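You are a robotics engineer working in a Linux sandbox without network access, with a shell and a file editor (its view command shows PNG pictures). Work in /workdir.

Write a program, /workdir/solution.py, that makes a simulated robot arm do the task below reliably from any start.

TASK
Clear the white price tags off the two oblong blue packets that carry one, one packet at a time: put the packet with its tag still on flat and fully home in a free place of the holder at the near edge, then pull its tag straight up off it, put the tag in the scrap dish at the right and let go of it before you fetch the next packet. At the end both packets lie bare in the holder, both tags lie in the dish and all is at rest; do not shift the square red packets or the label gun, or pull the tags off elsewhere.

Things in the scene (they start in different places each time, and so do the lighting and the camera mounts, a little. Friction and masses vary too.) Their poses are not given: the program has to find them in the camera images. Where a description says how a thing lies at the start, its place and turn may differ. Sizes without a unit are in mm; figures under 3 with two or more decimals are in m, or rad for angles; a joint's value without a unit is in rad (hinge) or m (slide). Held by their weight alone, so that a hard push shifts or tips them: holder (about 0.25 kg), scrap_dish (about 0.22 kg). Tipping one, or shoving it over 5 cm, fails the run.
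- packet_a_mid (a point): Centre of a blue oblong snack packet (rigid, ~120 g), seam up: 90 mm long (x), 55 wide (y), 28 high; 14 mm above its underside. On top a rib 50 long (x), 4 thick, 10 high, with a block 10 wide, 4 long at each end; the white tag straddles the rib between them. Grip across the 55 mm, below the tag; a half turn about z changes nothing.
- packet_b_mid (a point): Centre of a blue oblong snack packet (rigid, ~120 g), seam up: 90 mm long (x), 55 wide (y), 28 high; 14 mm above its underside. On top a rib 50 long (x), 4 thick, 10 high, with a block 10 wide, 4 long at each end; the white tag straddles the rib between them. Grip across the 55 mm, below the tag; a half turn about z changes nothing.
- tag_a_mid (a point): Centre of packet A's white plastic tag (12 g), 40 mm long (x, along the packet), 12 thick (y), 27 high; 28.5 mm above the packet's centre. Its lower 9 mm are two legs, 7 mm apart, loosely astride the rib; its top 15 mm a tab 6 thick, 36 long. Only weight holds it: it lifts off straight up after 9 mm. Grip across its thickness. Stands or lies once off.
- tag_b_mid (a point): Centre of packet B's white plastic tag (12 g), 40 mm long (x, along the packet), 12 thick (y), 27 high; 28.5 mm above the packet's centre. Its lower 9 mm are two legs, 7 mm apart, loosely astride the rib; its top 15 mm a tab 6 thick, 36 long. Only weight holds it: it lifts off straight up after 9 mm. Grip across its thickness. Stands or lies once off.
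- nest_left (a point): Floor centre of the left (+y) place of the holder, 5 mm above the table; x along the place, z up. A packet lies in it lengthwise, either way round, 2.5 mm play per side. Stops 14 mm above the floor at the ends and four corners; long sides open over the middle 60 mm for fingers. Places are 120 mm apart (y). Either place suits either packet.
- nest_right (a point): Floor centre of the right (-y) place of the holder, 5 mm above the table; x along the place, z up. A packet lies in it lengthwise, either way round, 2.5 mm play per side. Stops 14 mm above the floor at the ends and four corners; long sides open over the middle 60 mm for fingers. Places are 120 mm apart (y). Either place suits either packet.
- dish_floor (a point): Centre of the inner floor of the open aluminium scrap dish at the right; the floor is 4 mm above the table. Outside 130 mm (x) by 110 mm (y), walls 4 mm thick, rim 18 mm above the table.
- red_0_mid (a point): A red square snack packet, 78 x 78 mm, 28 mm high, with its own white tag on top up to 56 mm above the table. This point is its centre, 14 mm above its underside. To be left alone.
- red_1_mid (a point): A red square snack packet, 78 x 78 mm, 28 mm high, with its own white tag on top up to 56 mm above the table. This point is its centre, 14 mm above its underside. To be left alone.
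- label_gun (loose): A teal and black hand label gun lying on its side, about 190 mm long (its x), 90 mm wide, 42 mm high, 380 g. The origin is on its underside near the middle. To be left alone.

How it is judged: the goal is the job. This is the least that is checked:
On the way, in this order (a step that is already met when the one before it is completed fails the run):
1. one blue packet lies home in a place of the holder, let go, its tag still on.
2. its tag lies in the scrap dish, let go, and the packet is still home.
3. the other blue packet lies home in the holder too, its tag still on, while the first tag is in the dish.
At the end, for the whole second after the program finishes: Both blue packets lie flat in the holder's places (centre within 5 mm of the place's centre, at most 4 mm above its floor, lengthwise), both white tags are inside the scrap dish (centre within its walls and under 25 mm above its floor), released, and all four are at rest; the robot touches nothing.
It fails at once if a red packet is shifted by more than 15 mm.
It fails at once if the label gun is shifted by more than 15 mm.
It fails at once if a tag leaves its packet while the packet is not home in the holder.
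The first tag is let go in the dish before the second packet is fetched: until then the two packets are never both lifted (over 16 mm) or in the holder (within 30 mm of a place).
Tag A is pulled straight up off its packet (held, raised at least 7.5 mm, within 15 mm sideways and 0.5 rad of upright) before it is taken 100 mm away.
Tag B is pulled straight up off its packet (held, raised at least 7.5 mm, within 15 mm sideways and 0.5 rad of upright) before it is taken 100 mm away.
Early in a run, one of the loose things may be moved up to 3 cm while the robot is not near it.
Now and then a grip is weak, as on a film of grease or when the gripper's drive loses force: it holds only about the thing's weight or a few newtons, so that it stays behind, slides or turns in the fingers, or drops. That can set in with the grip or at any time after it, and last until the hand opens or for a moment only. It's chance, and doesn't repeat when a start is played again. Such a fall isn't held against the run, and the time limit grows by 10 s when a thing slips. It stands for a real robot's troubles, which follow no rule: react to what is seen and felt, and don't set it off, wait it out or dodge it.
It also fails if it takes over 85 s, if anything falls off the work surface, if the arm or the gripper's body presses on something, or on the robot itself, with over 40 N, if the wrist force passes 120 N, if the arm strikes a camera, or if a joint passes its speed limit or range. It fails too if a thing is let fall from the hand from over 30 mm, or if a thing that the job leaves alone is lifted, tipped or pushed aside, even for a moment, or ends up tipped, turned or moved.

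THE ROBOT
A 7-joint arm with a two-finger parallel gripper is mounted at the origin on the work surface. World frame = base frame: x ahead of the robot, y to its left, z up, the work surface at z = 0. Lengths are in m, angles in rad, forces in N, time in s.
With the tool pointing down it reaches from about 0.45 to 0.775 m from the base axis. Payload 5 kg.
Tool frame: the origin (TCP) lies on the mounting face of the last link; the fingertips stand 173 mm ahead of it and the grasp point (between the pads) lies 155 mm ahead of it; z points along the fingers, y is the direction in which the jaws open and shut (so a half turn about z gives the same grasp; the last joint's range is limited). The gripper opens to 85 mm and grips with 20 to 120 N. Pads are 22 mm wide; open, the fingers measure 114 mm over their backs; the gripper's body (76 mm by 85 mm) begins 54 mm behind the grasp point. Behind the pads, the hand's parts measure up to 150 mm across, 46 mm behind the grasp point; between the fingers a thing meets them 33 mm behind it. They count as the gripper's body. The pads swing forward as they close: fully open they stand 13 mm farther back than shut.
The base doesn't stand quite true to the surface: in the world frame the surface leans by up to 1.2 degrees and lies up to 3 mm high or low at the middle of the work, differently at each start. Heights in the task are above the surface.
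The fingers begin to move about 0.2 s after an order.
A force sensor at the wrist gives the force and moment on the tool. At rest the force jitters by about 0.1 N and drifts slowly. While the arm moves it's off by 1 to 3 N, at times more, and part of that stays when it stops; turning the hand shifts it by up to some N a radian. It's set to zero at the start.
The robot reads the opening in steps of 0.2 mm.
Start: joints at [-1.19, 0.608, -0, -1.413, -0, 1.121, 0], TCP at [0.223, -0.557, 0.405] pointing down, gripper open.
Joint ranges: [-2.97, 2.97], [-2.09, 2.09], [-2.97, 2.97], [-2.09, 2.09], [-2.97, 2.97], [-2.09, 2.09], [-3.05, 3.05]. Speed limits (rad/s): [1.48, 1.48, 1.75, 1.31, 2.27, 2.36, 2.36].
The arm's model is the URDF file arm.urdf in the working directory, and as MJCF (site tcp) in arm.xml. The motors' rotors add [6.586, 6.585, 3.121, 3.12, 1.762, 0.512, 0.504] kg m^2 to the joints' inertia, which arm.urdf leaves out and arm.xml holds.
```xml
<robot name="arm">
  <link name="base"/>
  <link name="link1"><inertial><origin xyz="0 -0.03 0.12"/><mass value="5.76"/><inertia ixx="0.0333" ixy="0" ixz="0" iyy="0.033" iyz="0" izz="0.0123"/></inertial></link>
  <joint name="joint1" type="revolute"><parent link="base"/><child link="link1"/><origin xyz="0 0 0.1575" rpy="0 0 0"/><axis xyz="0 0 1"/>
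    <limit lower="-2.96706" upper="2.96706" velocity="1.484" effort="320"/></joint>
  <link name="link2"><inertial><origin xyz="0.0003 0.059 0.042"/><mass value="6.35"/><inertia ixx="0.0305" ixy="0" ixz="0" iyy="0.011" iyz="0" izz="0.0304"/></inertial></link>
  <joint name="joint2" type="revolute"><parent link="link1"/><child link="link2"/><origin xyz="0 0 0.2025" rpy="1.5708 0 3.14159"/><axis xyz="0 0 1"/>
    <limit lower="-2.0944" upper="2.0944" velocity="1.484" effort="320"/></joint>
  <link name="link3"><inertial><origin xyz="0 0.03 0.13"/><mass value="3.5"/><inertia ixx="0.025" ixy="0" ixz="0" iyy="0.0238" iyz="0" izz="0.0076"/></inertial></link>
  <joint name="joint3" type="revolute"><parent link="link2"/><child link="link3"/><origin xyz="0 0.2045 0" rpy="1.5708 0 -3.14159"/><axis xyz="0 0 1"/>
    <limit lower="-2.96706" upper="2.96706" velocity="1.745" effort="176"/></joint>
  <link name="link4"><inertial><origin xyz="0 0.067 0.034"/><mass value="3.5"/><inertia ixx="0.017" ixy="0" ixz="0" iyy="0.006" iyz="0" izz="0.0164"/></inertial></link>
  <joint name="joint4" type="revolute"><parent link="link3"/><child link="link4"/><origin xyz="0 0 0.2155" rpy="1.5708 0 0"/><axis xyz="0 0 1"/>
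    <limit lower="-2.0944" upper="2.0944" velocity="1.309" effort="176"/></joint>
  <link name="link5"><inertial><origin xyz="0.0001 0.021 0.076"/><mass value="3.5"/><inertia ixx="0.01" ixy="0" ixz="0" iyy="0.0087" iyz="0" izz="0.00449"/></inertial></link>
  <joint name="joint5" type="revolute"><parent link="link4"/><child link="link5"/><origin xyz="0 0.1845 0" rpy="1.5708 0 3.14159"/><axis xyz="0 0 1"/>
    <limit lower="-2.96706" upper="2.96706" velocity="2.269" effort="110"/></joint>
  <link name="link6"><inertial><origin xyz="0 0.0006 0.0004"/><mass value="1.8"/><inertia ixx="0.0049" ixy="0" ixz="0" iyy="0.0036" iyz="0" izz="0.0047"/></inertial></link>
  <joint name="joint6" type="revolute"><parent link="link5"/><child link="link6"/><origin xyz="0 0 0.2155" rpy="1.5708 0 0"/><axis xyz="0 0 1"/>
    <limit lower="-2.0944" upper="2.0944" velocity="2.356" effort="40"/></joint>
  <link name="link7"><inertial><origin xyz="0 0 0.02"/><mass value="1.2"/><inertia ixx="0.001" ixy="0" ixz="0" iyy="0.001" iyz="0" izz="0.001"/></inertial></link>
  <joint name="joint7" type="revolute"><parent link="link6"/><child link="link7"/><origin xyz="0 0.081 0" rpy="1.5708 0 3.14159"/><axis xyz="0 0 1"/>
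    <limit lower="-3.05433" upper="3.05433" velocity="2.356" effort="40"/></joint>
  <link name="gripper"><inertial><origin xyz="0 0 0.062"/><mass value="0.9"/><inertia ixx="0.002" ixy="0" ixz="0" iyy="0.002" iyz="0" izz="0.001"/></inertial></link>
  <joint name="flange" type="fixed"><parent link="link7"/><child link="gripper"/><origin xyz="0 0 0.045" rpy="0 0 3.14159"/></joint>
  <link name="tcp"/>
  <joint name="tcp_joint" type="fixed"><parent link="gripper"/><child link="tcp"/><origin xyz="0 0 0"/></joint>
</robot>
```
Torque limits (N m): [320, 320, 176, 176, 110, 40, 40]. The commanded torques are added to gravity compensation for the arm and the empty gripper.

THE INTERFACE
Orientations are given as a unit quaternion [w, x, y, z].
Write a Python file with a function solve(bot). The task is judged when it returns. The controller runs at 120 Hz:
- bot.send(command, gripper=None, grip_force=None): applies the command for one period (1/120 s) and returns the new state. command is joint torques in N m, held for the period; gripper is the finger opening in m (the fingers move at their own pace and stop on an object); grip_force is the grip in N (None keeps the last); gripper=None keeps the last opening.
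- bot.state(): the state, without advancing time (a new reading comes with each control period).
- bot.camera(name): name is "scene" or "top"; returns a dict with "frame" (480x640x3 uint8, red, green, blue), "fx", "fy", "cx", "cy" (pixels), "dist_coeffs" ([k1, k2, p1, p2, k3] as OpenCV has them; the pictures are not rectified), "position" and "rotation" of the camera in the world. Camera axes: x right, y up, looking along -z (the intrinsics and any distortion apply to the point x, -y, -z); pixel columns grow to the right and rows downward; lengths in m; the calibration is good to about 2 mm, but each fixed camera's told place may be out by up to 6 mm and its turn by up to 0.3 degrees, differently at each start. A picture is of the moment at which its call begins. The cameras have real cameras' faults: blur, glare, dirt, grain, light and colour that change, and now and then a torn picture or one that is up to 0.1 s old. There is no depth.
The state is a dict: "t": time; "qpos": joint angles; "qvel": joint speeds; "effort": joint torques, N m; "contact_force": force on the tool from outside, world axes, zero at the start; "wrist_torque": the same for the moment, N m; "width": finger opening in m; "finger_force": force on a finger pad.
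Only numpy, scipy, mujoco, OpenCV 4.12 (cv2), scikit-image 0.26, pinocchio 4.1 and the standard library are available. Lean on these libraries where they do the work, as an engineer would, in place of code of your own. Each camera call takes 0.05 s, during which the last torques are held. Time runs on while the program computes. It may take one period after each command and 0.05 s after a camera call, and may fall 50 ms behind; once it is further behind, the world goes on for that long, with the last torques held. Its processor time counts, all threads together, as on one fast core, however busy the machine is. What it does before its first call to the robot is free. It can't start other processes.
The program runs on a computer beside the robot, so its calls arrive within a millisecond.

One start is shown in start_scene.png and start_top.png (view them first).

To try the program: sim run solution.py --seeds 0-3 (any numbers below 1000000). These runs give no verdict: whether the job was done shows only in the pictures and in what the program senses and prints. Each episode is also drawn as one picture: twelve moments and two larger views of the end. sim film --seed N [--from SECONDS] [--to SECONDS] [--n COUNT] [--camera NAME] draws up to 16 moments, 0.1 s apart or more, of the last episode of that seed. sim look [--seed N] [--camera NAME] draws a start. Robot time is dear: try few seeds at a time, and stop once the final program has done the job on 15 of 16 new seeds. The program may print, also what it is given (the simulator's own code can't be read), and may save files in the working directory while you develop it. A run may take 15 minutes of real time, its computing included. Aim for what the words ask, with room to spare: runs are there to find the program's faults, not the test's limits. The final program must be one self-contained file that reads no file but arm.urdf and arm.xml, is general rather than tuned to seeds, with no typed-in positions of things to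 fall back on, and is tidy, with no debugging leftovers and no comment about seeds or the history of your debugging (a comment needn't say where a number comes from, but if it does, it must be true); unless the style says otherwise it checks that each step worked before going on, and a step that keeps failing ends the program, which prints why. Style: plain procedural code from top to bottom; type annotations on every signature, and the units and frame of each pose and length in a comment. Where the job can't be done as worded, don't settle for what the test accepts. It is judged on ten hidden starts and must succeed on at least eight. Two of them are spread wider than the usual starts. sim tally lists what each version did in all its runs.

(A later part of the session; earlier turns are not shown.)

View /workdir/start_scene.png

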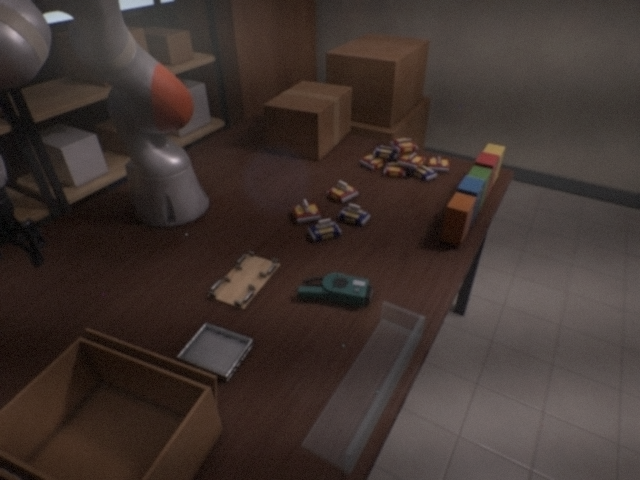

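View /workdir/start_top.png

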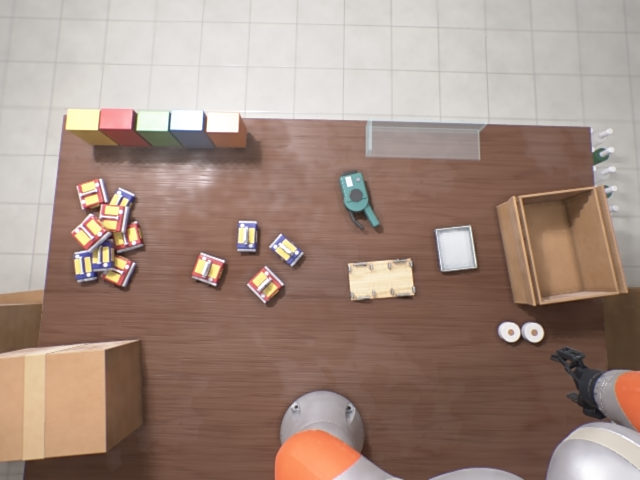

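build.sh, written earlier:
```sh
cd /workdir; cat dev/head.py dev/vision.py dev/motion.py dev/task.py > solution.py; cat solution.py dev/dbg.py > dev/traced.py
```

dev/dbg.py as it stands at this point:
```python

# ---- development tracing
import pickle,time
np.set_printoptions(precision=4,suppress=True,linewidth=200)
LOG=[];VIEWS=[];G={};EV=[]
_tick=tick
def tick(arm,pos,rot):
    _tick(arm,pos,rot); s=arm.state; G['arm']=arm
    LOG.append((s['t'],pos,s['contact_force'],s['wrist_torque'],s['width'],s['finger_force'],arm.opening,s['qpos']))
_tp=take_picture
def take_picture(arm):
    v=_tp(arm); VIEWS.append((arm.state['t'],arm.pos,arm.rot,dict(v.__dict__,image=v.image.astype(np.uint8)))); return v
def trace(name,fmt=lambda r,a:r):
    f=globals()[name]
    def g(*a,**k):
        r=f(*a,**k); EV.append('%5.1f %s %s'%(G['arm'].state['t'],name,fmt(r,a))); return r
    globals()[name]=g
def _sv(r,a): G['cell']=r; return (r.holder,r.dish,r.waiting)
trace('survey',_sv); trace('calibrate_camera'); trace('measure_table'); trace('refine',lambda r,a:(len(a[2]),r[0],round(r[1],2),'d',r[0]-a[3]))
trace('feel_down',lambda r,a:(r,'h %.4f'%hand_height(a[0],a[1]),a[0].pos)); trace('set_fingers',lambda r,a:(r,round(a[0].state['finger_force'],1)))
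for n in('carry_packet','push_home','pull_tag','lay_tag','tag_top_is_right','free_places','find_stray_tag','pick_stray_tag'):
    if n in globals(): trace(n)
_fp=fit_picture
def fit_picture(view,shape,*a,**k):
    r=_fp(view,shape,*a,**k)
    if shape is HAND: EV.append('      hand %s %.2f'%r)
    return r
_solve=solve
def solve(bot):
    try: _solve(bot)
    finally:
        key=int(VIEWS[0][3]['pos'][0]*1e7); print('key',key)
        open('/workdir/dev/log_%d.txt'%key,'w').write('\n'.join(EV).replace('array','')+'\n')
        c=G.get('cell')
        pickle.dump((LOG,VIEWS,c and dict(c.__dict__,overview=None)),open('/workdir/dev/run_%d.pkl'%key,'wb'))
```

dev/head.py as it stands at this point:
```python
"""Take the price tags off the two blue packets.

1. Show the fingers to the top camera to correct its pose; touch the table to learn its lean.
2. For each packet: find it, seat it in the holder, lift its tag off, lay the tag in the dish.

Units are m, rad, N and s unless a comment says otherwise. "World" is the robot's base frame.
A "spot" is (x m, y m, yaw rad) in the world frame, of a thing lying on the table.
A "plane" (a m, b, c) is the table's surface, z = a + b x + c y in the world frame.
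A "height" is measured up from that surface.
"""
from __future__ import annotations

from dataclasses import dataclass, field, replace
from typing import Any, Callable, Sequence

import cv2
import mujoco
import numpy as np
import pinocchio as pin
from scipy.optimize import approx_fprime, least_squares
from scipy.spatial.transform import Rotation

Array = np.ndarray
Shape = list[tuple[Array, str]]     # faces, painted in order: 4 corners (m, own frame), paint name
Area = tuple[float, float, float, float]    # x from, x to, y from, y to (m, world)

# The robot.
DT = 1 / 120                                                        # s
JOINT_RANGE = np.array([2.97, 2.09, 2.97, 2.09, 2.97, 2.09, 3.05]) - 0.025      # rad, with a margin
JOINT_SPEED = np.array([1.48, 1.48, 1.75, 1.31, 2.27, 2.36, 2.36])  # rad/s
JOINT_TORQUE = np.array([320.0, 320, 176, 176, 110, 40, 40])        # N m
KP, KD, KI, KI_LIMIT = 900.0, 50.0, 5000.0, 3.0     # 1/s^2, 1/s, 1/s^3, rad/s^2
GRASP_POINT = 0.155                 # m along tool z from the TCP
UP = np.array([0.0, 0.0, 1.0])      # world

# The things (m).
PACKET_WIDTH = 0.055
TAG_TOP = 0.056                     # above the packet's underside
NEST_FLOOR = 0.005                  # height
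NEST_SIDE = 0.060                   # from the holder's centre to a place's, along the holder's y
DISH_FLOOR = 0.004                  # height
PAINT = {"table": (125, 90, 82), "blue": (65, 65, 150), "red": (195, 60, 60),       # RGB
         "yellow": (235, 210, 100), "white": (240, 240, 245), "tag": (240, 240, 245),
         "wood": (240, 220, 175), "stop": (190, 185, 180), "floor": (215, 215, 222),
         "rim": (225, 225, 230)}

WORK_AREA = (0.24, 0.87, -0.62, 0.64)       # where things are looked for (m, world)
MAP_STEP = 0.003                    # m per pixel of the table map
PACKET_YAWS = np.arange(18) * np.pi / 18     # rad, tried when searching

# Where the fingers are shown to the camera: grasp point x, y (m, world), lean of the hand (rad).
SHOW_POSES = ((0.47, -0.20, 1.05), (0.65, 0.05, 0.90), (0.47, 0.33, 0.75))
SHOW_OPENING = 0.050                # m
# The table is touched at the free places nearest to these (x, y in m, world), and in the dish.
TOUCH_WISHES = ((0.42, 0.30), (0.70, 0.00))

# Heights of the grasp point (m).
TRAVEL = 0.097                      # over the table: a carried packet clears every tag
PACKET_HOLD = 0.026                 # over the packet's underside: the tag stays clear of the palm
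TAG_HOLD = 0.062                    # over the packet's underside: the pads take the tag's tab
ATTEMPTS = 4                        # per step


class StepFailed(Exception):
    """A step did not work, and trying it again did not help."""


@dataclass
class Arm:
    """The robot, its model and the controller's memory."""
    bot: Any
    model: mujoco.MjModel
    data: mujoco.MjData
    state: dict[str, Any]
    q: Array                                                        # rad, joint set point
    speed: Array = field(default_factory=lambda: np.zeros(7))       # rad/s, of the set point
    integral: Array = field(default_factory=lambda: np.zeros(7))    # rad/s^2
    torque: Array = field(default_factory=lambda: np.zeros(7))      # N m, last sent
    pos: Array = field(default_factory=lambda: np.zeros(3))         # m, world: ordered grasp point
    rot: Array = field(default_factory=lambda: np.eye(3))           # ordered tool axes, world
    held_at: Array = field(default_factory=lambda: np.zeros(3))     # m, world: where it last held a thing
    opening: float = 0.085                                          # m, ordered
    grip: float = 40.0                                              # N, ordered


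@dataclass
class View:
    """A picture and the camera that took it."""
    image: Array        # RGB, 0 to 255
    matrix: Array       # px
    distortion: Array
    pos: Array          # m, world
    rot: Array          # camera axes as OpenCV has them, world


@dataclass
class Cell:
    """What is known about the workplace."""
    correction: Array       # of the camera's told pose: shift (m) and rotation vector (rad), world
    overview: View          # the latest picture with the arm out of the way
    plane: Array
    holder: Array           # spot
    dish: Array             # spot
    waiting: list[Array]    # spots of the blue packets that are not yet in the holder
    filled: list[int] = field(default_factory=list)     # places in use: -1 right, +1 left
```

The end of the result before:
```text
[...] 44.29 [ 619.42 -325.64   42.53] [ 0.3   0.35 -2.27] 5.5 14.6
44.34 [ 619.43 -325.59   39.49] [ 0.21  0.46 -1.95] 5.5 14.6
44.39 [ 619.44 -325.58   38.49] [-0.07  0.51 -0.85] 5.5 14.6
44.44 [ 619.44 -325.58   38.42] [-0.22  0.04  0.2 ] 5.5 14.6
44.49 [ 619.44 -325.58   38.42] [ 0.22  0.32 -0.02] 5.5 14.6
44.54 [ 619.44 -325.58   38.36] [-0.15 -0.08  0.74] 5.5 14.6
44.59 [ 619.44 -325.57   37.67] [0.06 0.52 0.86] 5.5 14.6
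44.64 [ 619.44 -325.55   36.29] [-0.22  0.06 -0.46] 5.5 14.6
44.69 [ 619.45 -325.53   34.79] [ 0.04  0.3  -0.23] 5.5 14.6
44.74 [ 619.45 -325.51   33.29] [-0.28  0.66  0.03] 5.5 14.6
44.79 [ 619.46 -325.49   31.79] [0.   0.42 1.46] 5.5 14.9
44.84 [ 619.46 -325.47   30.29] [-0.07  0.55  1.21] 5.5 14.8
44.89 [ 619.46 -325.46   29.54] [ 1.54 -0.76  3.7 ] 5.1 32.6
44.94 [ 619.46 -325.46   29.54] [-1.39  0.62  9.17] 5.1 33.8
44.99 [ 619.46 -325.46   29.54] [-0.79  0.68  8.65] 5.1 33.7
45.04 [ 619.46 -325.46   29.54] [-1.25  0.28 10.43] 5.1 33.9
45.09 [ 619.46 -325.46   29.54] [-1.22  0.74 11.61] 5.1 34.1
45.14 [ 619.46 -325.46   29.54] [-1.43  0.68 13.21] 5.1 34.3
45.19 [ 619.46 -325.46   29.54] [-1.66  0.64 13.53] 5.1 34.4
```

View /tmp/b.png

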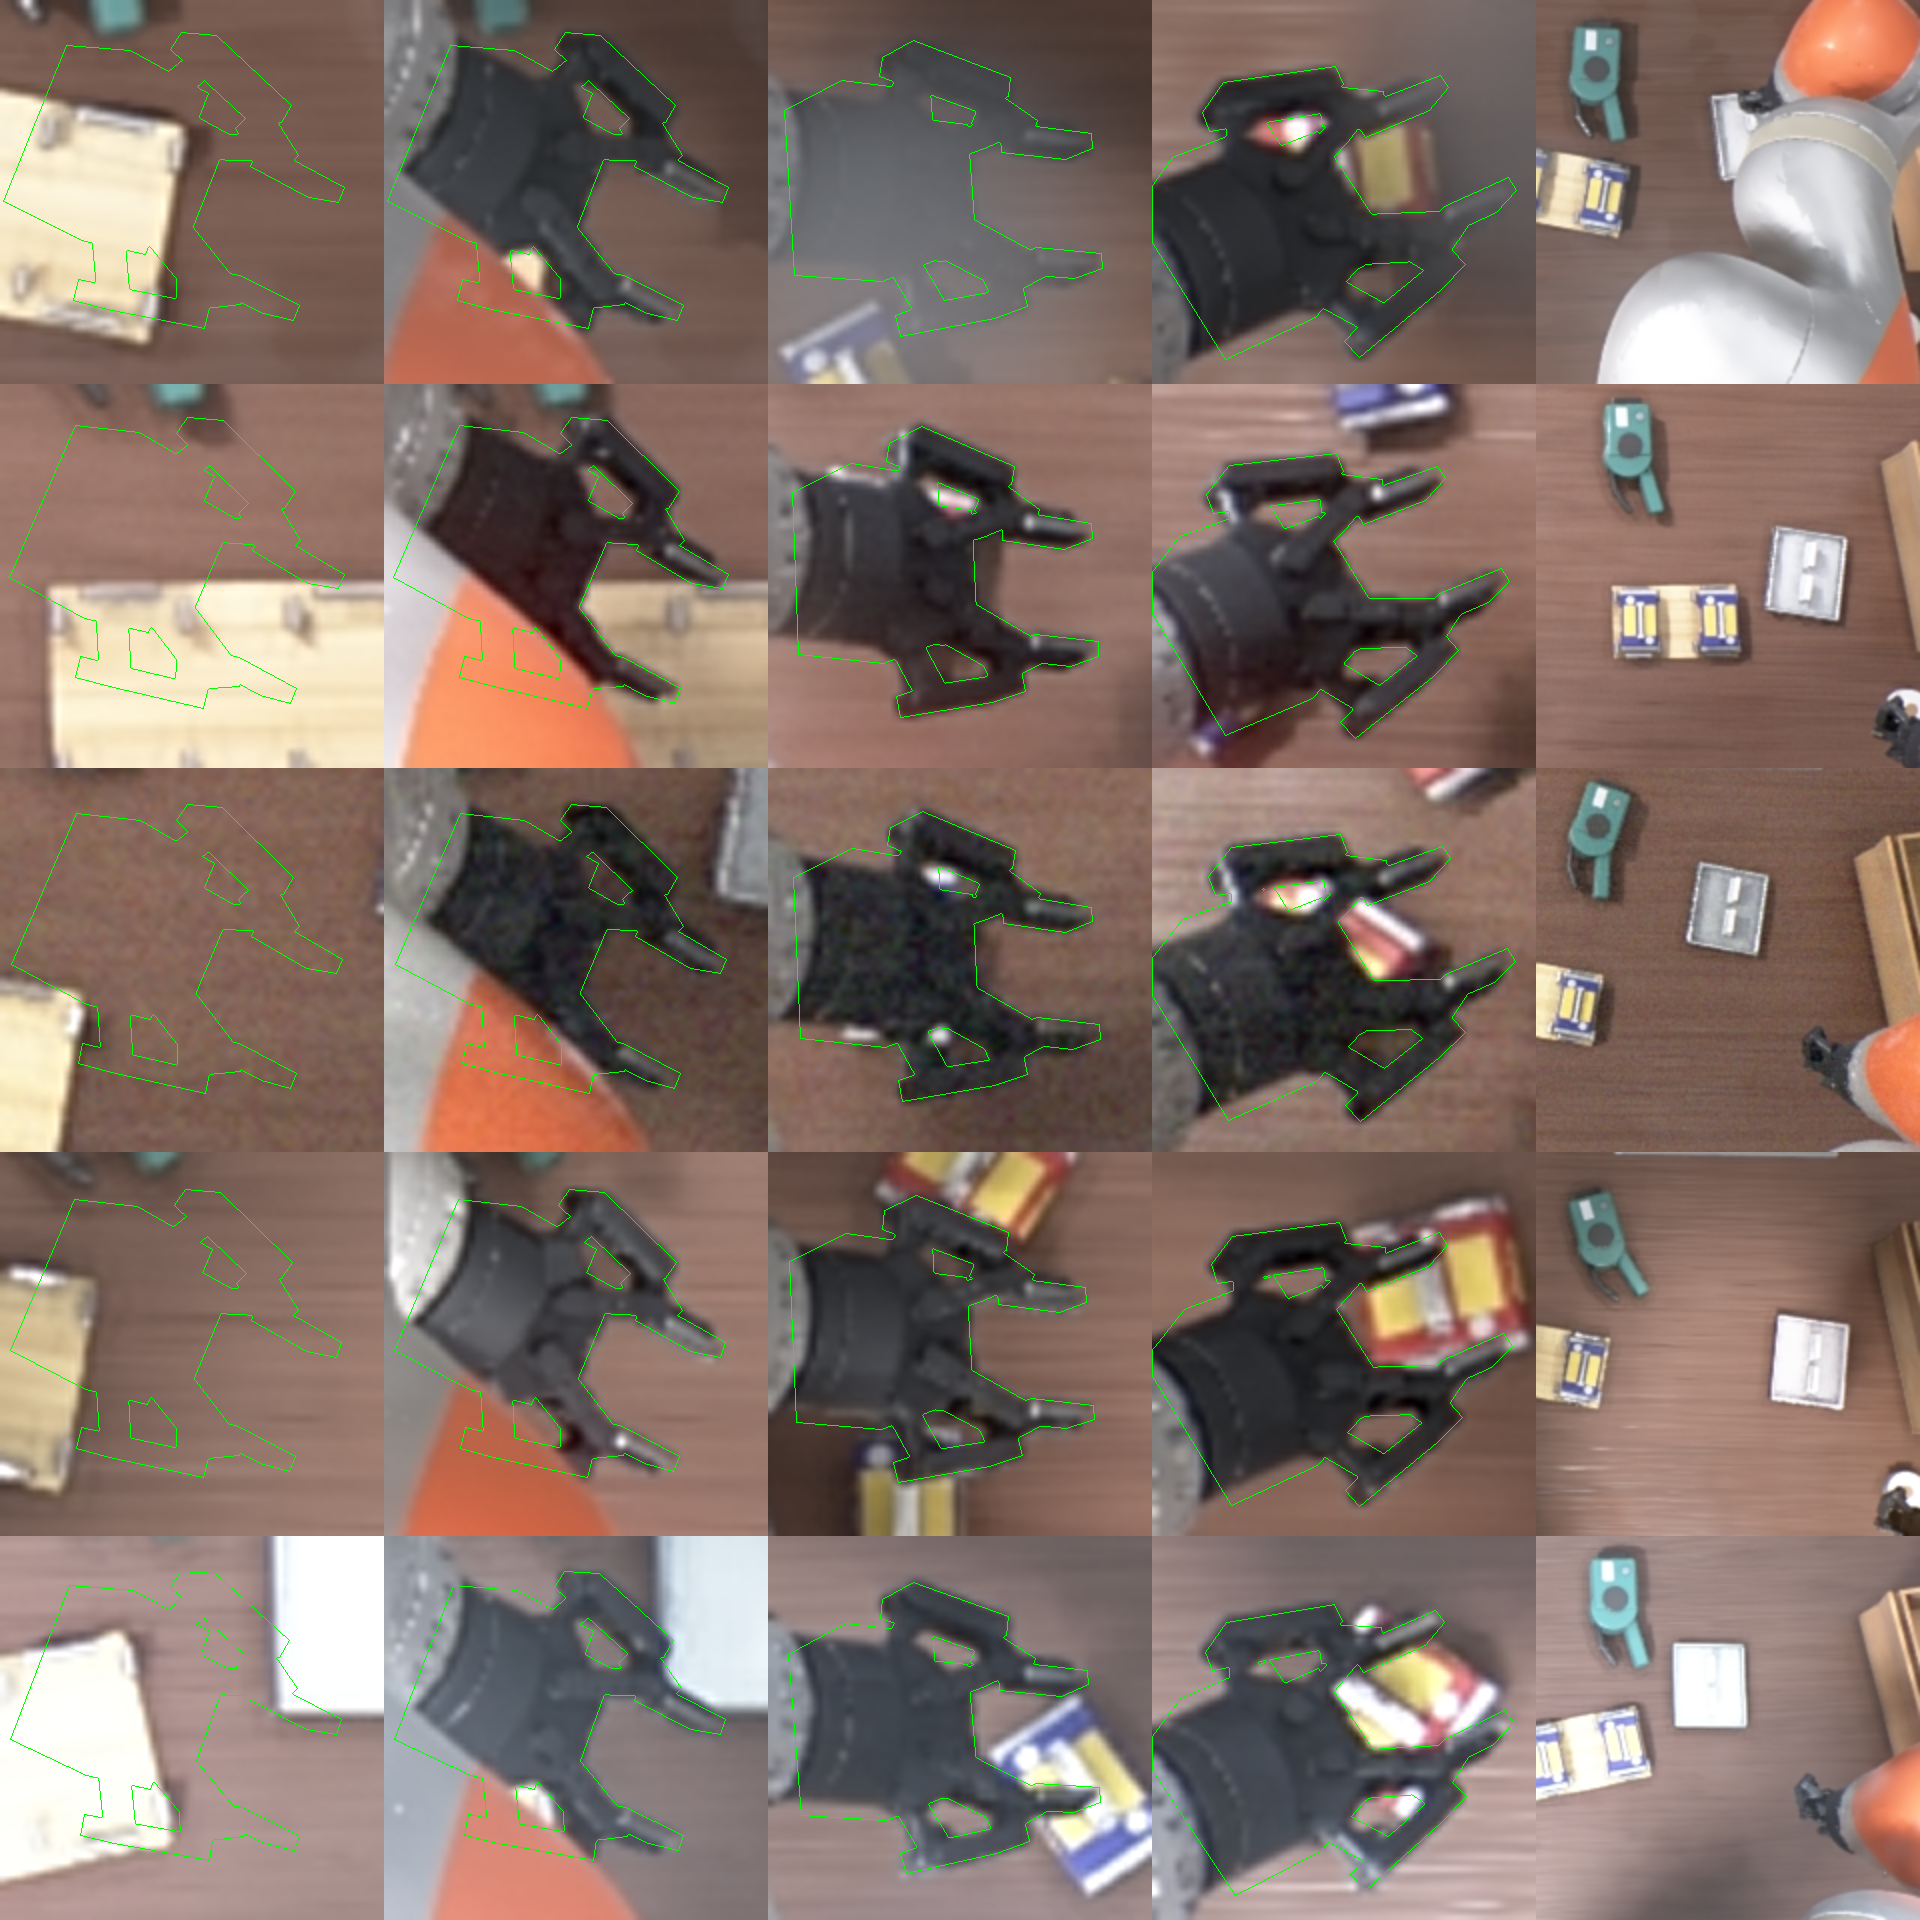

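```bash
cd /workdir; sed -i 's/(0.47, -0.20, 1.05), (0.65, 0.05, 0.90)/(0.55, -0.22, 1.10), (0.66, 0.05, 0.90)/' dev/head.py
python3 - <<'E'
s=open('dev/dbg.py').read()
s=s.replace("    LOG.append(","""    st=('weak' if s['finger_force']<.8*arm.grip else 'firm') if s['width']>arm.opening+.003 and len(LOG)>9 and abs(LOG[-9][4]-s['width'])<.002 and s['finger_force']>0 else 'none'
    if st!=G.get('st') and 'weak' in(st,G.get('st')): EV.append('%5.1f GRIP %s f=%.1f w=%.4f z=%.3f'%(s['t'],st,s['finger_force'],s['width'],pos[2]))
    G['st']=st
    LOG.append(""")
open('dev/dbg.py','w').write(s)
E
sh dev/build.sh; rm dev/log_*; sim run dev/traced.py --seeds 9-13 | grep -v drawn; sim run dev/traced.py --seeds 18-20| grep -v drawn;  grep -v -e set_fingers -e True -e free_pl -e survey dev/log_*.txt | cut -c9-170 | sed 's/.txt//; s/feel_down.*h 0/feel h 0/' | cut -c1-110
```

```text
seed 9: ran (60.24 s, 1.86 s of it while the program computed)
  peaks (forces smoothed over 0.04 s; joint_speed as a share of its limit): {'wrist_N': 16.53, 'joint_speed': 0.85}
  printed:
    The tag slipped; gripping it again.
    Done: both packets lie bare in the holder and both tags are in the dish.
    key 3995192
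seed 10: ran (50.38 s, 1.45 s of it while the program computed)
  peaks (forces smoothed over 0.04 s; joint_speed as a share of its limit): {'wrist_N': 22.11, 'joint_speed': 0.85}
  printed:
    Done: both packets lie bare in the holder and both tags are in the dish.
    key 4262339
seed 11: ran (9.03 s, 0.84 s of it while the program computed)
  peaks (forces smoothed over 0.04 s; joint_speed as a share of its limit): {'wrist_N': 7.36, 'joint_speed': 0.78}
  printed:
    Stopped: cannot see the holder and the dish.
    key 3704328
seed 12: ran (48.57 s, 1.8 s of it while the program computed)
  peaks (forces smoothed over 0.04 s; joint_speed as a share of its limit): {'wrist_N': 14.57, 'joint_speed': 0.83}
  printed:
    Done: both packets lie bare in the holder and both tags are in the dish.
    key 3767534
seed 13: ran (50.46 s, 1.58 s of it while the program computed)
  peaks (forces smoothed over 0.04 s; joint_speed as a share of its limit): {'wrist_N': 19.22, 'joint_speed': 0.85}
  printed:
    Done: both packets lie bare in the holder and both tags are in the dish.
    key 4212623
5 run
seed 18: ran (52.43 s, 1.75 s of it while the program computed)
  peaks (forces smoothed over 0.04 s; joint_speed as a share of its limit): {'wrist_N': 38.61, 'joint_speed': 0.82}
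  printed:
    Done: both packets lie bare in the holder and both tags are in the dish.
    key 3734710
seed 19: ran (48.53 s, 1.88 s of it while the program computed)
  peaks (forces smoothed over 0.04 s; joint_speed as a share of its limit): {'wrist_N': 22.16, 'joint_speed': 0.85}
  printed:
    Done: both packets lie bare in the holder and both tags are in the dish.
    key 3928204
seed 20: ran (49.95 s, 1.68 s of it while the program computed)
  peaks (forces smoothed over 0.04 s; joint_speed as a share of its limit): {'wrist_N': 18.78, 'joint_speed': 0.85}
  printed:
    Done: both packets lie bare in the holder and both tags are in the dish.
    key 3908933
3 run
3704328:      hand [-0.1638  1.6284] 0.78
3704328:      hand [-0.0368  0.3713] 0.83
3704328:      hand [-0.2222  0.5576] 0.85
3704328:  6.0 calibrate_camera [ 0.0033 -0.0001 -0.0012 -0.0001 -0.0024 -0.0027]
3704328:  6.0 refine (65, ([ 0.3053,  0.4126, -0.0535]), 0.53, 'd', ([-0.0007,  0.0126, -0.0535]))
3704328:  6.7 refine (21, ([ 0.5749, -0.422 , -0.1412]), 0.94, 'd', ([ 0.0019, -0.    ,  0.0338]))
3734710:      hand [-1.4103 -0.4292] 0.71
3734710:      hand [0.5553 0.3434] 0.72
3734710:      hand [ 0.1739 -0.509 ] 0.88
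3734710:  6.5 calibrate_camera [-0.0011 -0.0016  0.0028 -0.0012  0.0004  0.0004]
3734710:  6.5 refine (65, ([ 0.3961, -0.1946, -0.1722]), 0.97, 'd', ([ 0.0001,  0.0024, -0.0322]))
3734710:  6.8 refine (21, ([ 0.5112, -0.4089,  0.0182]), 0.96, 'd', ([-0.0018,  0.0011,  0.0182]))
3734710: 10.3 feel h 0.0183', ([0.375 , 0.364 , 0.0181]))
3734710: 13.2 feel h 0.0225', ([0.699 , 0.001 , 0.0223]))
3734710: 16.1 feel h 0.0221', ([ 0.5112, -0.4089,  0.0218]))
3734710: 16.5 measure_table [-0.0072  0.0165  0.0032]
3734710: 17.9 refine (25, ([0.5748, 0.1977, 2.3541]), 0.84, 'd', ([-0.0002, -0.0003, -0.0893]))
3734710: 18.6 refine (65, ([ 0.3961, -0.1952, -0.1677]), 0.96, 'd', ([ 0.    , -0.0006,  0.0045]))
3734710: 18.8 refine (21, ([ 0.5274, -0.4096,  0.0255]), 0.94, 'd', ([ 0.0162, -0.0007,  0.0074]))
3734710: 22.9 GRIP weak f=31.3 w=0.0543 z=0.035
3734710: 26.7 GRIP firm f=46.9 w=0.0543 z=0.027
3734710: 26.8 feel h 0.0293', ([ 0.3856, -0.2544,  0.0272]))
3734710: 31.4 feel h 0.0371', ([ 0.5008, -0.4104,  0.0367]))
3734710: 33.5 refine (25, ([0.5183, 0.4068, 0.4096]), 0.86, 'd', ([ 0.0033, -0.0012,  0.0606]))
3734710: 34.2 refine (65, ([ 0.3963, -0.1952, -0.1662]), 0.96, 'd', ([ 0.0002, -0.    ,  0.0015]))
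3734710: 34.4 refine (21, ([ 0.5274, -0.4093,  0.0265]), 0.94, 'd', ([-0.    ,  0.0003,  0.001 ]))
3734710: 42.5 feel h 0.0313', ([ 0.4058, -0.1361,  0.0301]))
3734710: 47.6 feel h 0.0371', ([ 0.5528, -0.4087,  0.0376]))
3734710: 50.0 refine (15, ([ 0.3866, -0.2541, -0.1697]), 0.55, 'd', ([ 0.0002,  0.0003, -0.0035]))
3734710: 50.5 refine (15, ([ 0.4084, -0.1323, -0.1411]), 0.51, 'd', ([0.0021, 0.0037, 0.0251]))
3767534:      hand [-1.9156 -0.154 ] 0.68
3767534:      hand [0.1096 0.135 ] 0.56
3767534:      hand [ 0.5588 -0.2946] 0.90
3767534:  6.4 calibrate_camera [-0.0007 -0.0024  0.0028 -0.0017  0.0003 -0.0003]
3767534:  6.4 refine (65, ([ 0.5532, -0.1281, -0.1302]), 0.96, 'd', ([-0.0018, -0.0001,  0.0098]))
3767534:  6.7 refine (21, ([ 0.5772, -0.3343, -0.1603]), 0.97, 'd', ([-0.0018,  0.0037,  0.0147]))
3767534: 10.4 feel h 0.0147', ([0.372 , 0.283 , 0.0146]))
3767534: 13.5 feel h 0.0213', ([0.678 , 0.004 , 0.0211]))
3767534: 16.0 feel h 0.0273', ([ 0.5772, -0.3343,  0.0271]))
3767534: 16.5 measure_table [-0.0056  0.0128 -0.0097]
3767534: 18.0 refine (25, ([0.6955, 0.1302, 0.2767]), 0.91, 'd', ([ 0.0005,  0.0012, -0.0724]))
3767534: 18.7 refine (65, ([ 0.5732, -0.1181, -0.1326]), 0.96, 'd', ([ 0.02  ,  0.0101, -0.0024]))
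3767534: 19.2 refine (21, ([ 0.5767, -0.3332, -0.1581]), 0.97, 'd', ([-0.0004,  0.0011,  0.0022]))
3767534: 25.6 feel h 0.0313', ([ 0.5649, -0.1772,  0.0345]))
3767534: 29.5 feel h 0.0371', ([ 0.5506, -0.3288,  0.0417]))
3767534: 31.6 refine (25, ([0.5198, 0.4232, 0.9369]), 0.93, 'd', ([-0.0012,  0.0002,  0.0642]))
3767534: 32.3 refine (65, ([ 0.5734, -0.1165, -0.1353]), 0.97, 'd', ([ 0.0002,  0.0015, -0.0027]))
3767534: 32.5 refine (21, ([ 0.5767, -0.3332, -0.158 ]), 0.96, 'd', ([-0.,  0.,  0.]))
3767534: 39.7 feel h 0.0313', ([ 0.5811, -0.0568,  0.0335]))
3767534: 43.9 feel h 0.0371', ([ 0.6019, -0.3369,  0.0424]))
3767534: 46.3 refine (15, ([ 0.566 , -0.1799, -0.1169]), 0.71, 'd', ([ 0.0007, -0.0039,  0.0184]))
3767534: 46.9 refine (15, ([ 0.5823, -0.0581, -0.1284]), 0.64, 'd', ([ 0.0007, -0.0011,  0.0069]))
3908933:      hand [ 1.0958 -0.2173] 0.63
3908933:      hand [-0.3062  0.1765] 0.71
3908933:      hand [0.3771 0.3966] 0.87
3908933:  6.5 calibrate_camera [ 0.0002  0.0015 -0.0001  0.0015  0.     -0.0018]
3908933:  6.5 refine (65, ([ 0.5557, -0.0108,  0.0045]), 0.97, 'd', ([-0.0023,  0.0002,  0.0045]))
3908933:  6.8 refine (21, ([ 0.4095, -0.2844,  0.1927]), 0.96, 'd', ([0.0015, 0.0026, 0.0177]))
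3908933: 10.5 feel h 0.0145', ([0.411 , 0.265 , 0.0143]))
3908933: 13.6 feel h 0.0196', ([0.687 , 0.109 , 0.0193]))
3908933: 16.7 feel h 0.0253', ([ 0.4095, -0.2844,  0.0251]))
3908933: 17.1 measure_table [-0.0052  0.0116 -0.0124]
3908933: 18.6 refine (25, ([0.4938, 0.1487, 2.9131]), 0.96, 'd', ([-0.0002, -0.0013, -0.0539]))
3908933: 19.2 refine (65, ([ 0.5372, -0.0202,  0.0095]), 0.98, 'd', ([-0.0185, -0.0094,  0.005 ]))
3908933: 20.1 refine (21, ([ 0.4101, -0.2842,  0.1924]), 0.95, 'd', ([ 0.0006,  0.0001, -0.0003]))
3908933: 26.5 feel h 0.0314', ([ 0.5374, -0.0798,  0.0331]))
3908933: 30.8 feel h 0.0371', ([ 0.3841, -0.2888,  0.0398]))
3908933: 33.0 refine (25, ([0.4473, 0.4018, 1.9204]), 0.91, 'd', ([-0.0017, -0.0002,  0.0005]))
3908933: 33.6 refine (65, ([ 0.5371, -0.0198,  0.0073]), 0.98, 'd', ([-0.0001,  0.0004, -0.0022]))
3908933: 33.8 refine (21, ([ 0.4101, -0.2842,  0.1924]), 0.94, 'd', ([-0.,  0.,  0.]))
3908933: 41.0 feel h 0.0314', ([0.5363, 0.0406, 0.0316]))
3908933: 45.6 feel h 0.0371', ([ 0.4351, -0.2788,  0.0403]))
3908933: 47.7 refine (15, ([ 0.5381, -0.0827,  0.006 ]), 0.72, 'd', ([ 0.0006, -0.0029, -0.0013]))
3908933: 48.2 refine (15, ([0.5391, 0.0384, 0.018 ]), 0.62, 'd', ([ 0.0025, -0.0018,  0.0107]))
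3928204:      hand [-3.0399 -1.7933] 0.62
3928204:      hand [0.2039 0.8164] 0.72
3928204:      hand [0.9806 0.1089] 0.91
3928204:  6.4 calibrate_camera [-0.0022 -0.004   0.0036 -0.0021  0.0016 -0.0038]
3928204:  6.4 refine (65, ([ 0.4588, -0.0305, -0.1817]), 0.97, 'd', ([-0.0002,  0.0015, -0.0417]))
3928204:  6.8 refine (21, ([ 0.3973, -0.2836,  0.015 ]), 0.98, 'd', ([0.0013, 0.0034, 0.015 ]))
3928204: 10.2 feel h 0.0195', ([0.357 , 0.358 , 0.0193]))
3928204: 13.2 feel h 0.0201', ([0.687 , 0.052 , 0.0198]))
3928204: 16.5 feel h 0.0175', ([ 0.3973, -0.2836,  0.0173]))
3928204: 17.0 measure_table [-0.0063  0.0111  0.0101]
3928204: 18.3 refine (25, ([0.5401, 0.1347, 0.9055]), 0.94, 'd', ([-0.0019,  0.0027,  0.0328]))
3928204: 19.0 refine (65, ([ 0.4588, -0.0305, -0.1817]), 0.97, 'd', ([0., 0., 0.]))
3928204: 19.1 refine (21, ([ 0.3752, -0.2846,  0.0324]), 0.89, 'd', ([-0.0221, -0.001 ,  0.0174]))
3928204: 25.3 feel h 0.0314', ([ 0.4476, -0.0899,  0.0289]))
3928204: 29.7 feel h 0.0371', ([ 0.3488, -0.2858,  0.0317]))
3928204: 31.8 refine (25, ([0.3896, 0.2305, 0.704 ]), 0.94, 'd', ([ 0.0006, -0.0005,  0.0059]))
3928204: 32.5 refine (65, ([ 0.4593, -0.0299, -0.1815]), 0.98, 'd', ([0.0005, 0.0006, 0.0002]))
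3928204: 32.7 refine (21, ([ 0.369 , -0.284 ,  0.0092]), 0.97, 'd', ([-0.0062,  0.0005, -0.0232]))
3928204: 39.4 feel h 0.0313', ([0.4698, 0.0288, 0.0303]))
3928204: 44.0 feel h 0.0371', ([ 0.3945, -0.2842,  0.0322]))
3928204: 46.1 refine (15, ([ 0.4499, -0.0916, -0.1776]), 0.68, 'd', ([ 0.0014, -0.0027,  0.0039]))
3928204: 46.7 refine (15, ([ 0.4713,  0.0274, -0.1658]), 0.68, 'd', ([ 0.0012, -0.0017,  0.0157]))
3995192:      hand [-1.1789 -2.1976] 0.70
3995192:      hand [-0.2217 -0.3758] 0.90
3995192:      hand [ 0.1923 -0.2027] 0.87
3995192:  6.4 calibrate_camera [-0.0039 -0.0022  0.     -0.0013  0.0031  0.0008]
3995192:  6.4 refine (65, ([ 0.5121, -0.0923,  0.1143]), 0.98, 'd', ([ 0.0021, -0.0003, -0.0257]))
3995192:  6.7 refine (21, ([ 0.4733, -0.4322,  0.1676]), 0.98, 'd', ([-0.0007,  0.0018, -0.0074]))
3995192: 10.4 feel h 0.0185', ([0.381 , 0.271 , 0.0183]))
3995192: 14.2 feel h 0.0167', ([ 0.726 , -0.125 ,  0.0166]))
3995192: 17.0 feel h 0.0264', ([ 0.4733, -0.4322,  0.0263]))
3995192: 17.4 measure_table [ 0.0074 -0.0135 -0.0073]
3995192: 18.9 refine (25, ([ 0.6609,  0.2217, -0.0034]), 0.91, 'd', ([-0.0011, -0.0033, -0.0034]))
3995192: 19.6 refine (65, ([ 0.4988, -0.0719,  0.1105]), 0.98, 'd', ([-0.0133,  0.0205, -0.0039]))
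3995192: 20.4 refine (21, ([ 0.4729, -0.4305,  0.1661]), 0.98, 'd', ([-0.0004,  0.0017, -0.0015]))
3995192: 24.1 GRIP weak f=26.0 w=0.0545 z=0.027
3995192: 24.2 GRIP firm f=47.6 w=0.0538 z=0.035
3995192: 27.3 feel h 0.0340', ([ 0.5059, -0.1313,  0.0354]))
3995192: 27.9 feel h 0.0340', ([ 0.5032, -0.1325,  0.0355]))
3995192: 28.5 feel h 0.0340', ([ 0.5004, -0.1336,  0.0355]))
3995192: 29.1 feel h 0.0340', ([ 0.4975, -0.1343,  0.0356]))
3995192: 29.7 feel h 0.0340', ([ 0.4945, -0.1349,  0.0356]))
3995192: 29.7 push_home False
3995192: 32.4 feel h 0.0792', ([ 0.5065, -0.1309,  0.0806]))
3995192: 34.0 GRIP weak f=23.2 w=0.0053 z=0.069
3995192: 34.2 GRIP none f=0.0 w=0.0060 z=0.082
3995192: 39.0 feel h 0.0371', ([ 0.4477, -0.4345,  0.0416]))
3995192: 41.3 refine (25, ([0.3957, 0.3962, 1.2802]), 0.89, 'd', ([ 0.0007, -0.0058,  0.0585]))
3995192: 42.1 refine (65, ([ 0.4934, -0.0731,  0.0794]), 0.98, 'd', ([-0.0054, -0.0012, -0.031 ]))
3995192: 42.4 refine (21, ([ 0.4729, -0.4305,  0.1661]), 0.98, 'd', ([0., 0., 0.]))
3995192: 49.7 feel h 0.0368', ([ 0.4892, -0.013 ,  0.0375]))
3995192: 50.3 feel h 0.0368', ([ 0.4862, -0.0131,  0.0376]))
3995192: 51.1 feel h 0.0313', ([ 0.4831, -0.0132,  0.0322]))
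3995192: 55.6 feel h 0.0371', ([ 0.499 , -0.4259,  0.0408]))
3995192: 57.8 refine (15, ([ 0.4956, -0.1355,  0.123 ]), 0.68, 'd', ([-0.0026, -0.0026,  0.0436]))
3995192: 58.4 refine (15, ([ 0.4882, -0.0124,  0.1066]), 0.67, 'd', ([-0.0005,  0.0009,  0.0271]))
4212623:      hand [-1.281  -1.4484] 0.94
4212623:      hand [ 0.505  -0.0541] 0.78
4212623:      hand [-0.6201  0.0056] 0.88
4212623:  6.4 calibrate_camera [-0.0024 -0.0014 -0.0005 -0.0018  0.0016  0.0004]
4212623:  6.4 refine (65, ([ 0.491 , -0.0428, -0.1001]), 0.95, 'd', ([-0.001 , -0.0018,  0.0399]))
4212623:  6.8 refine (21, ([ 0.4987, -0.247 , -0.2009]), 0.97, 'd', ([ 0.0007,  0.001 , -0.0259]))
4212623: 10.2 feel h 0.0220', ([0.42  , 0.301 , 0.0218]))
4212623: 13.7 feel h 0.0179', ([0.72  , 0.199 , 0.0176]))
4212623: 17.0 feel h 0.0220', ([ 0.4987, -0.247 ,  0.0218]))
4212623: 17.5 measure_table [ 0.007  -0.0118  0.0055]
4212623: 18.7 refine (25, ([0.5907, 0.1684, 1.7842]), 0.94, 'd', ([-0.0023, -0.0026,  0.0389]))
4212623: 19.3 refine (65, ([ 0.491 , -0.0428, -0.1001]), 0.93, 'd', ([-0.    , -0.    , -0.0001]))
4212623: 19.5 refine (21, ([ 0.5132, -0.2668, -0.1958]), 0.96, 'd', ([ 0.0145, -0.0199,  0.0052]))
4212623: 26.1 feel h 0.0314', ([ 0.4854, -0.1027,  0.0319]))
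4212623: 30.0 feel h 0.0371', ([ 0.4881, -0.262 ,  0.0369]))
4212623: 32.0 refine (25, ([0.494 , 0.4529, 1.4071]), 0.81, 'd', ([-0.    , -0.0001,  0.0108]))
4212623: 32.6 refine (65, ([ 0.4903, -0.0429, -0.1137]), 0.94, 'd', ([-0.0008, -0.0001, -0.0136]))
4212623: 32.8 refine (21, ([ 0.5128, -0.2668, -0.1955]), 0.94, 'd', ([-0.0004,  0.    ,  0.0003]))
4212623: 39.6 feel h 0.0450', ([0.4976, 0.0164, 0.0461]))
4212623: 40.2 feel h 0.0448', ([0.5006, 0.0164, 0.0459]))
4212623: 41.1 feel h 0.0368', ([0.5035, 0.0169, 0.0379]))
4212623: 41.7 feel h 0.0366', ([0.5064, 0.0171, 0.0376]))
4212623: 42.4 feel h 0.0314', ([0.5094, 0.0172, 0.0324]))
4212623: 46.2 feel h 0.0535', ([ 0.5389, -0.2722,  0.0523]))
4212623: 48.2 refine (15, ([ 0.4862, -0.1029, -0.0944]), 0.75, 'd', ([ 0.0028, -0.0004,  0.0193]))
4212623: 48.8 refine (15, ([ 0.497 ,  0.0187, -0.1137]), 0.73, 'd', ([-0.0001,  0.002 ,  0.    ]))
4262339:      hand [0.1335 0.2243] 0.85
4262339:      hand [ 0.2855 -0.2521] 0.87
4262339:      hand [-0.2995 -0.5842] 0.85
4262339:  6.4 calibrate_camera [-0.0003  0.0003  0.0006 -0.0002 -0.0001  0.0032]
4262339:  6.4 refine (65, ([ 0.4234, -0.0531, -0.139 ]), 0.96, 'd', ([ 0.0004, -0.0001,  0.001 ]))
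4262339:  6.7 refine (21, ([ 0.4854, -0.3608,  0.1372]), 0.98, 'd', ([-0.0006,  0.0012, -0.0378]))
4262339: 10.1 feel h 0.0257', ([0.324 , 0.328 , 0.0256]))
4262339: 13.8 feel h 0.0183', ([0.732 , 0.094 , 0.0181]))
4262339: 16.9 feel h 0.0223', ([ 0.4854, -0.3608,  0.0221]))
4262339: 17.4 measure_table [ 0.0095 -0.0137  0.0075]
4262339: 18.8 refine (25, ([0.6447, 0.1927, 0.7951]), 0.91, 'd', ([ 0.0007,  0.0007, -0.0775]))
4262339: 19.5 refine (65, ([ 0.4234, -0.0531, -0.139 ]), 0.96, 'd', ([0., 0., 0.]))
4262339: 19.6 refine (21, ([ 0.4713, -0.3508,  0.1323]), 0.98, 'd', ([-0.0141,  0.01  , -0.0048]))
4262339: 27.0 feel h 0.0314', ([ 0.4155, -0.1128,  0.0342]))
4262339: 29.2 GRIP weak f=23.4 w=0.0053 z=0.100
4262339: 31.3 GRIP firm f=37.5 w=0.0051 z=0.035
4262339: 31.4 feel h 0.0348', ([ 0.446 , -0.3545,  0.0352]))
4262339: 33.6 refine (25, ([0.4508, 0.3484, 1.3257]), 0.89, 'd', ([ 0.0018, -0.0026, -0.0705]))
4262339: 34.2 refine (65, ([ 0.4238, -0.0525, -0.1322]), 0.97, 'd', ([0.0003, 0.0006, 0.0069]))
4262339: 34.4 refine (21, ([ 0.4713, -0.3508,  0.1323]), 0.98, 'd', ([ 0., -0., -0.]))
4262339: 41.4 feel h 0.0313', ([0.4321, 0.0067, 0.0347]))
4262339: 45.9 feel h 0.0371', ([ 0.4976, -0.3477,  0.0371]))
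4262339: 48.0 refine (15, ([ 0.4171, -0.1119, -0.1181]), 0.68, 'd', ([0.0012, 0.0001, 0.0141]))
4262339: 48.6 refine (15, ([ 0.4344,  0.0084, -0.0981]), 0.61, 'd', ([0.0027, 0.0014, 0.0341]))
```

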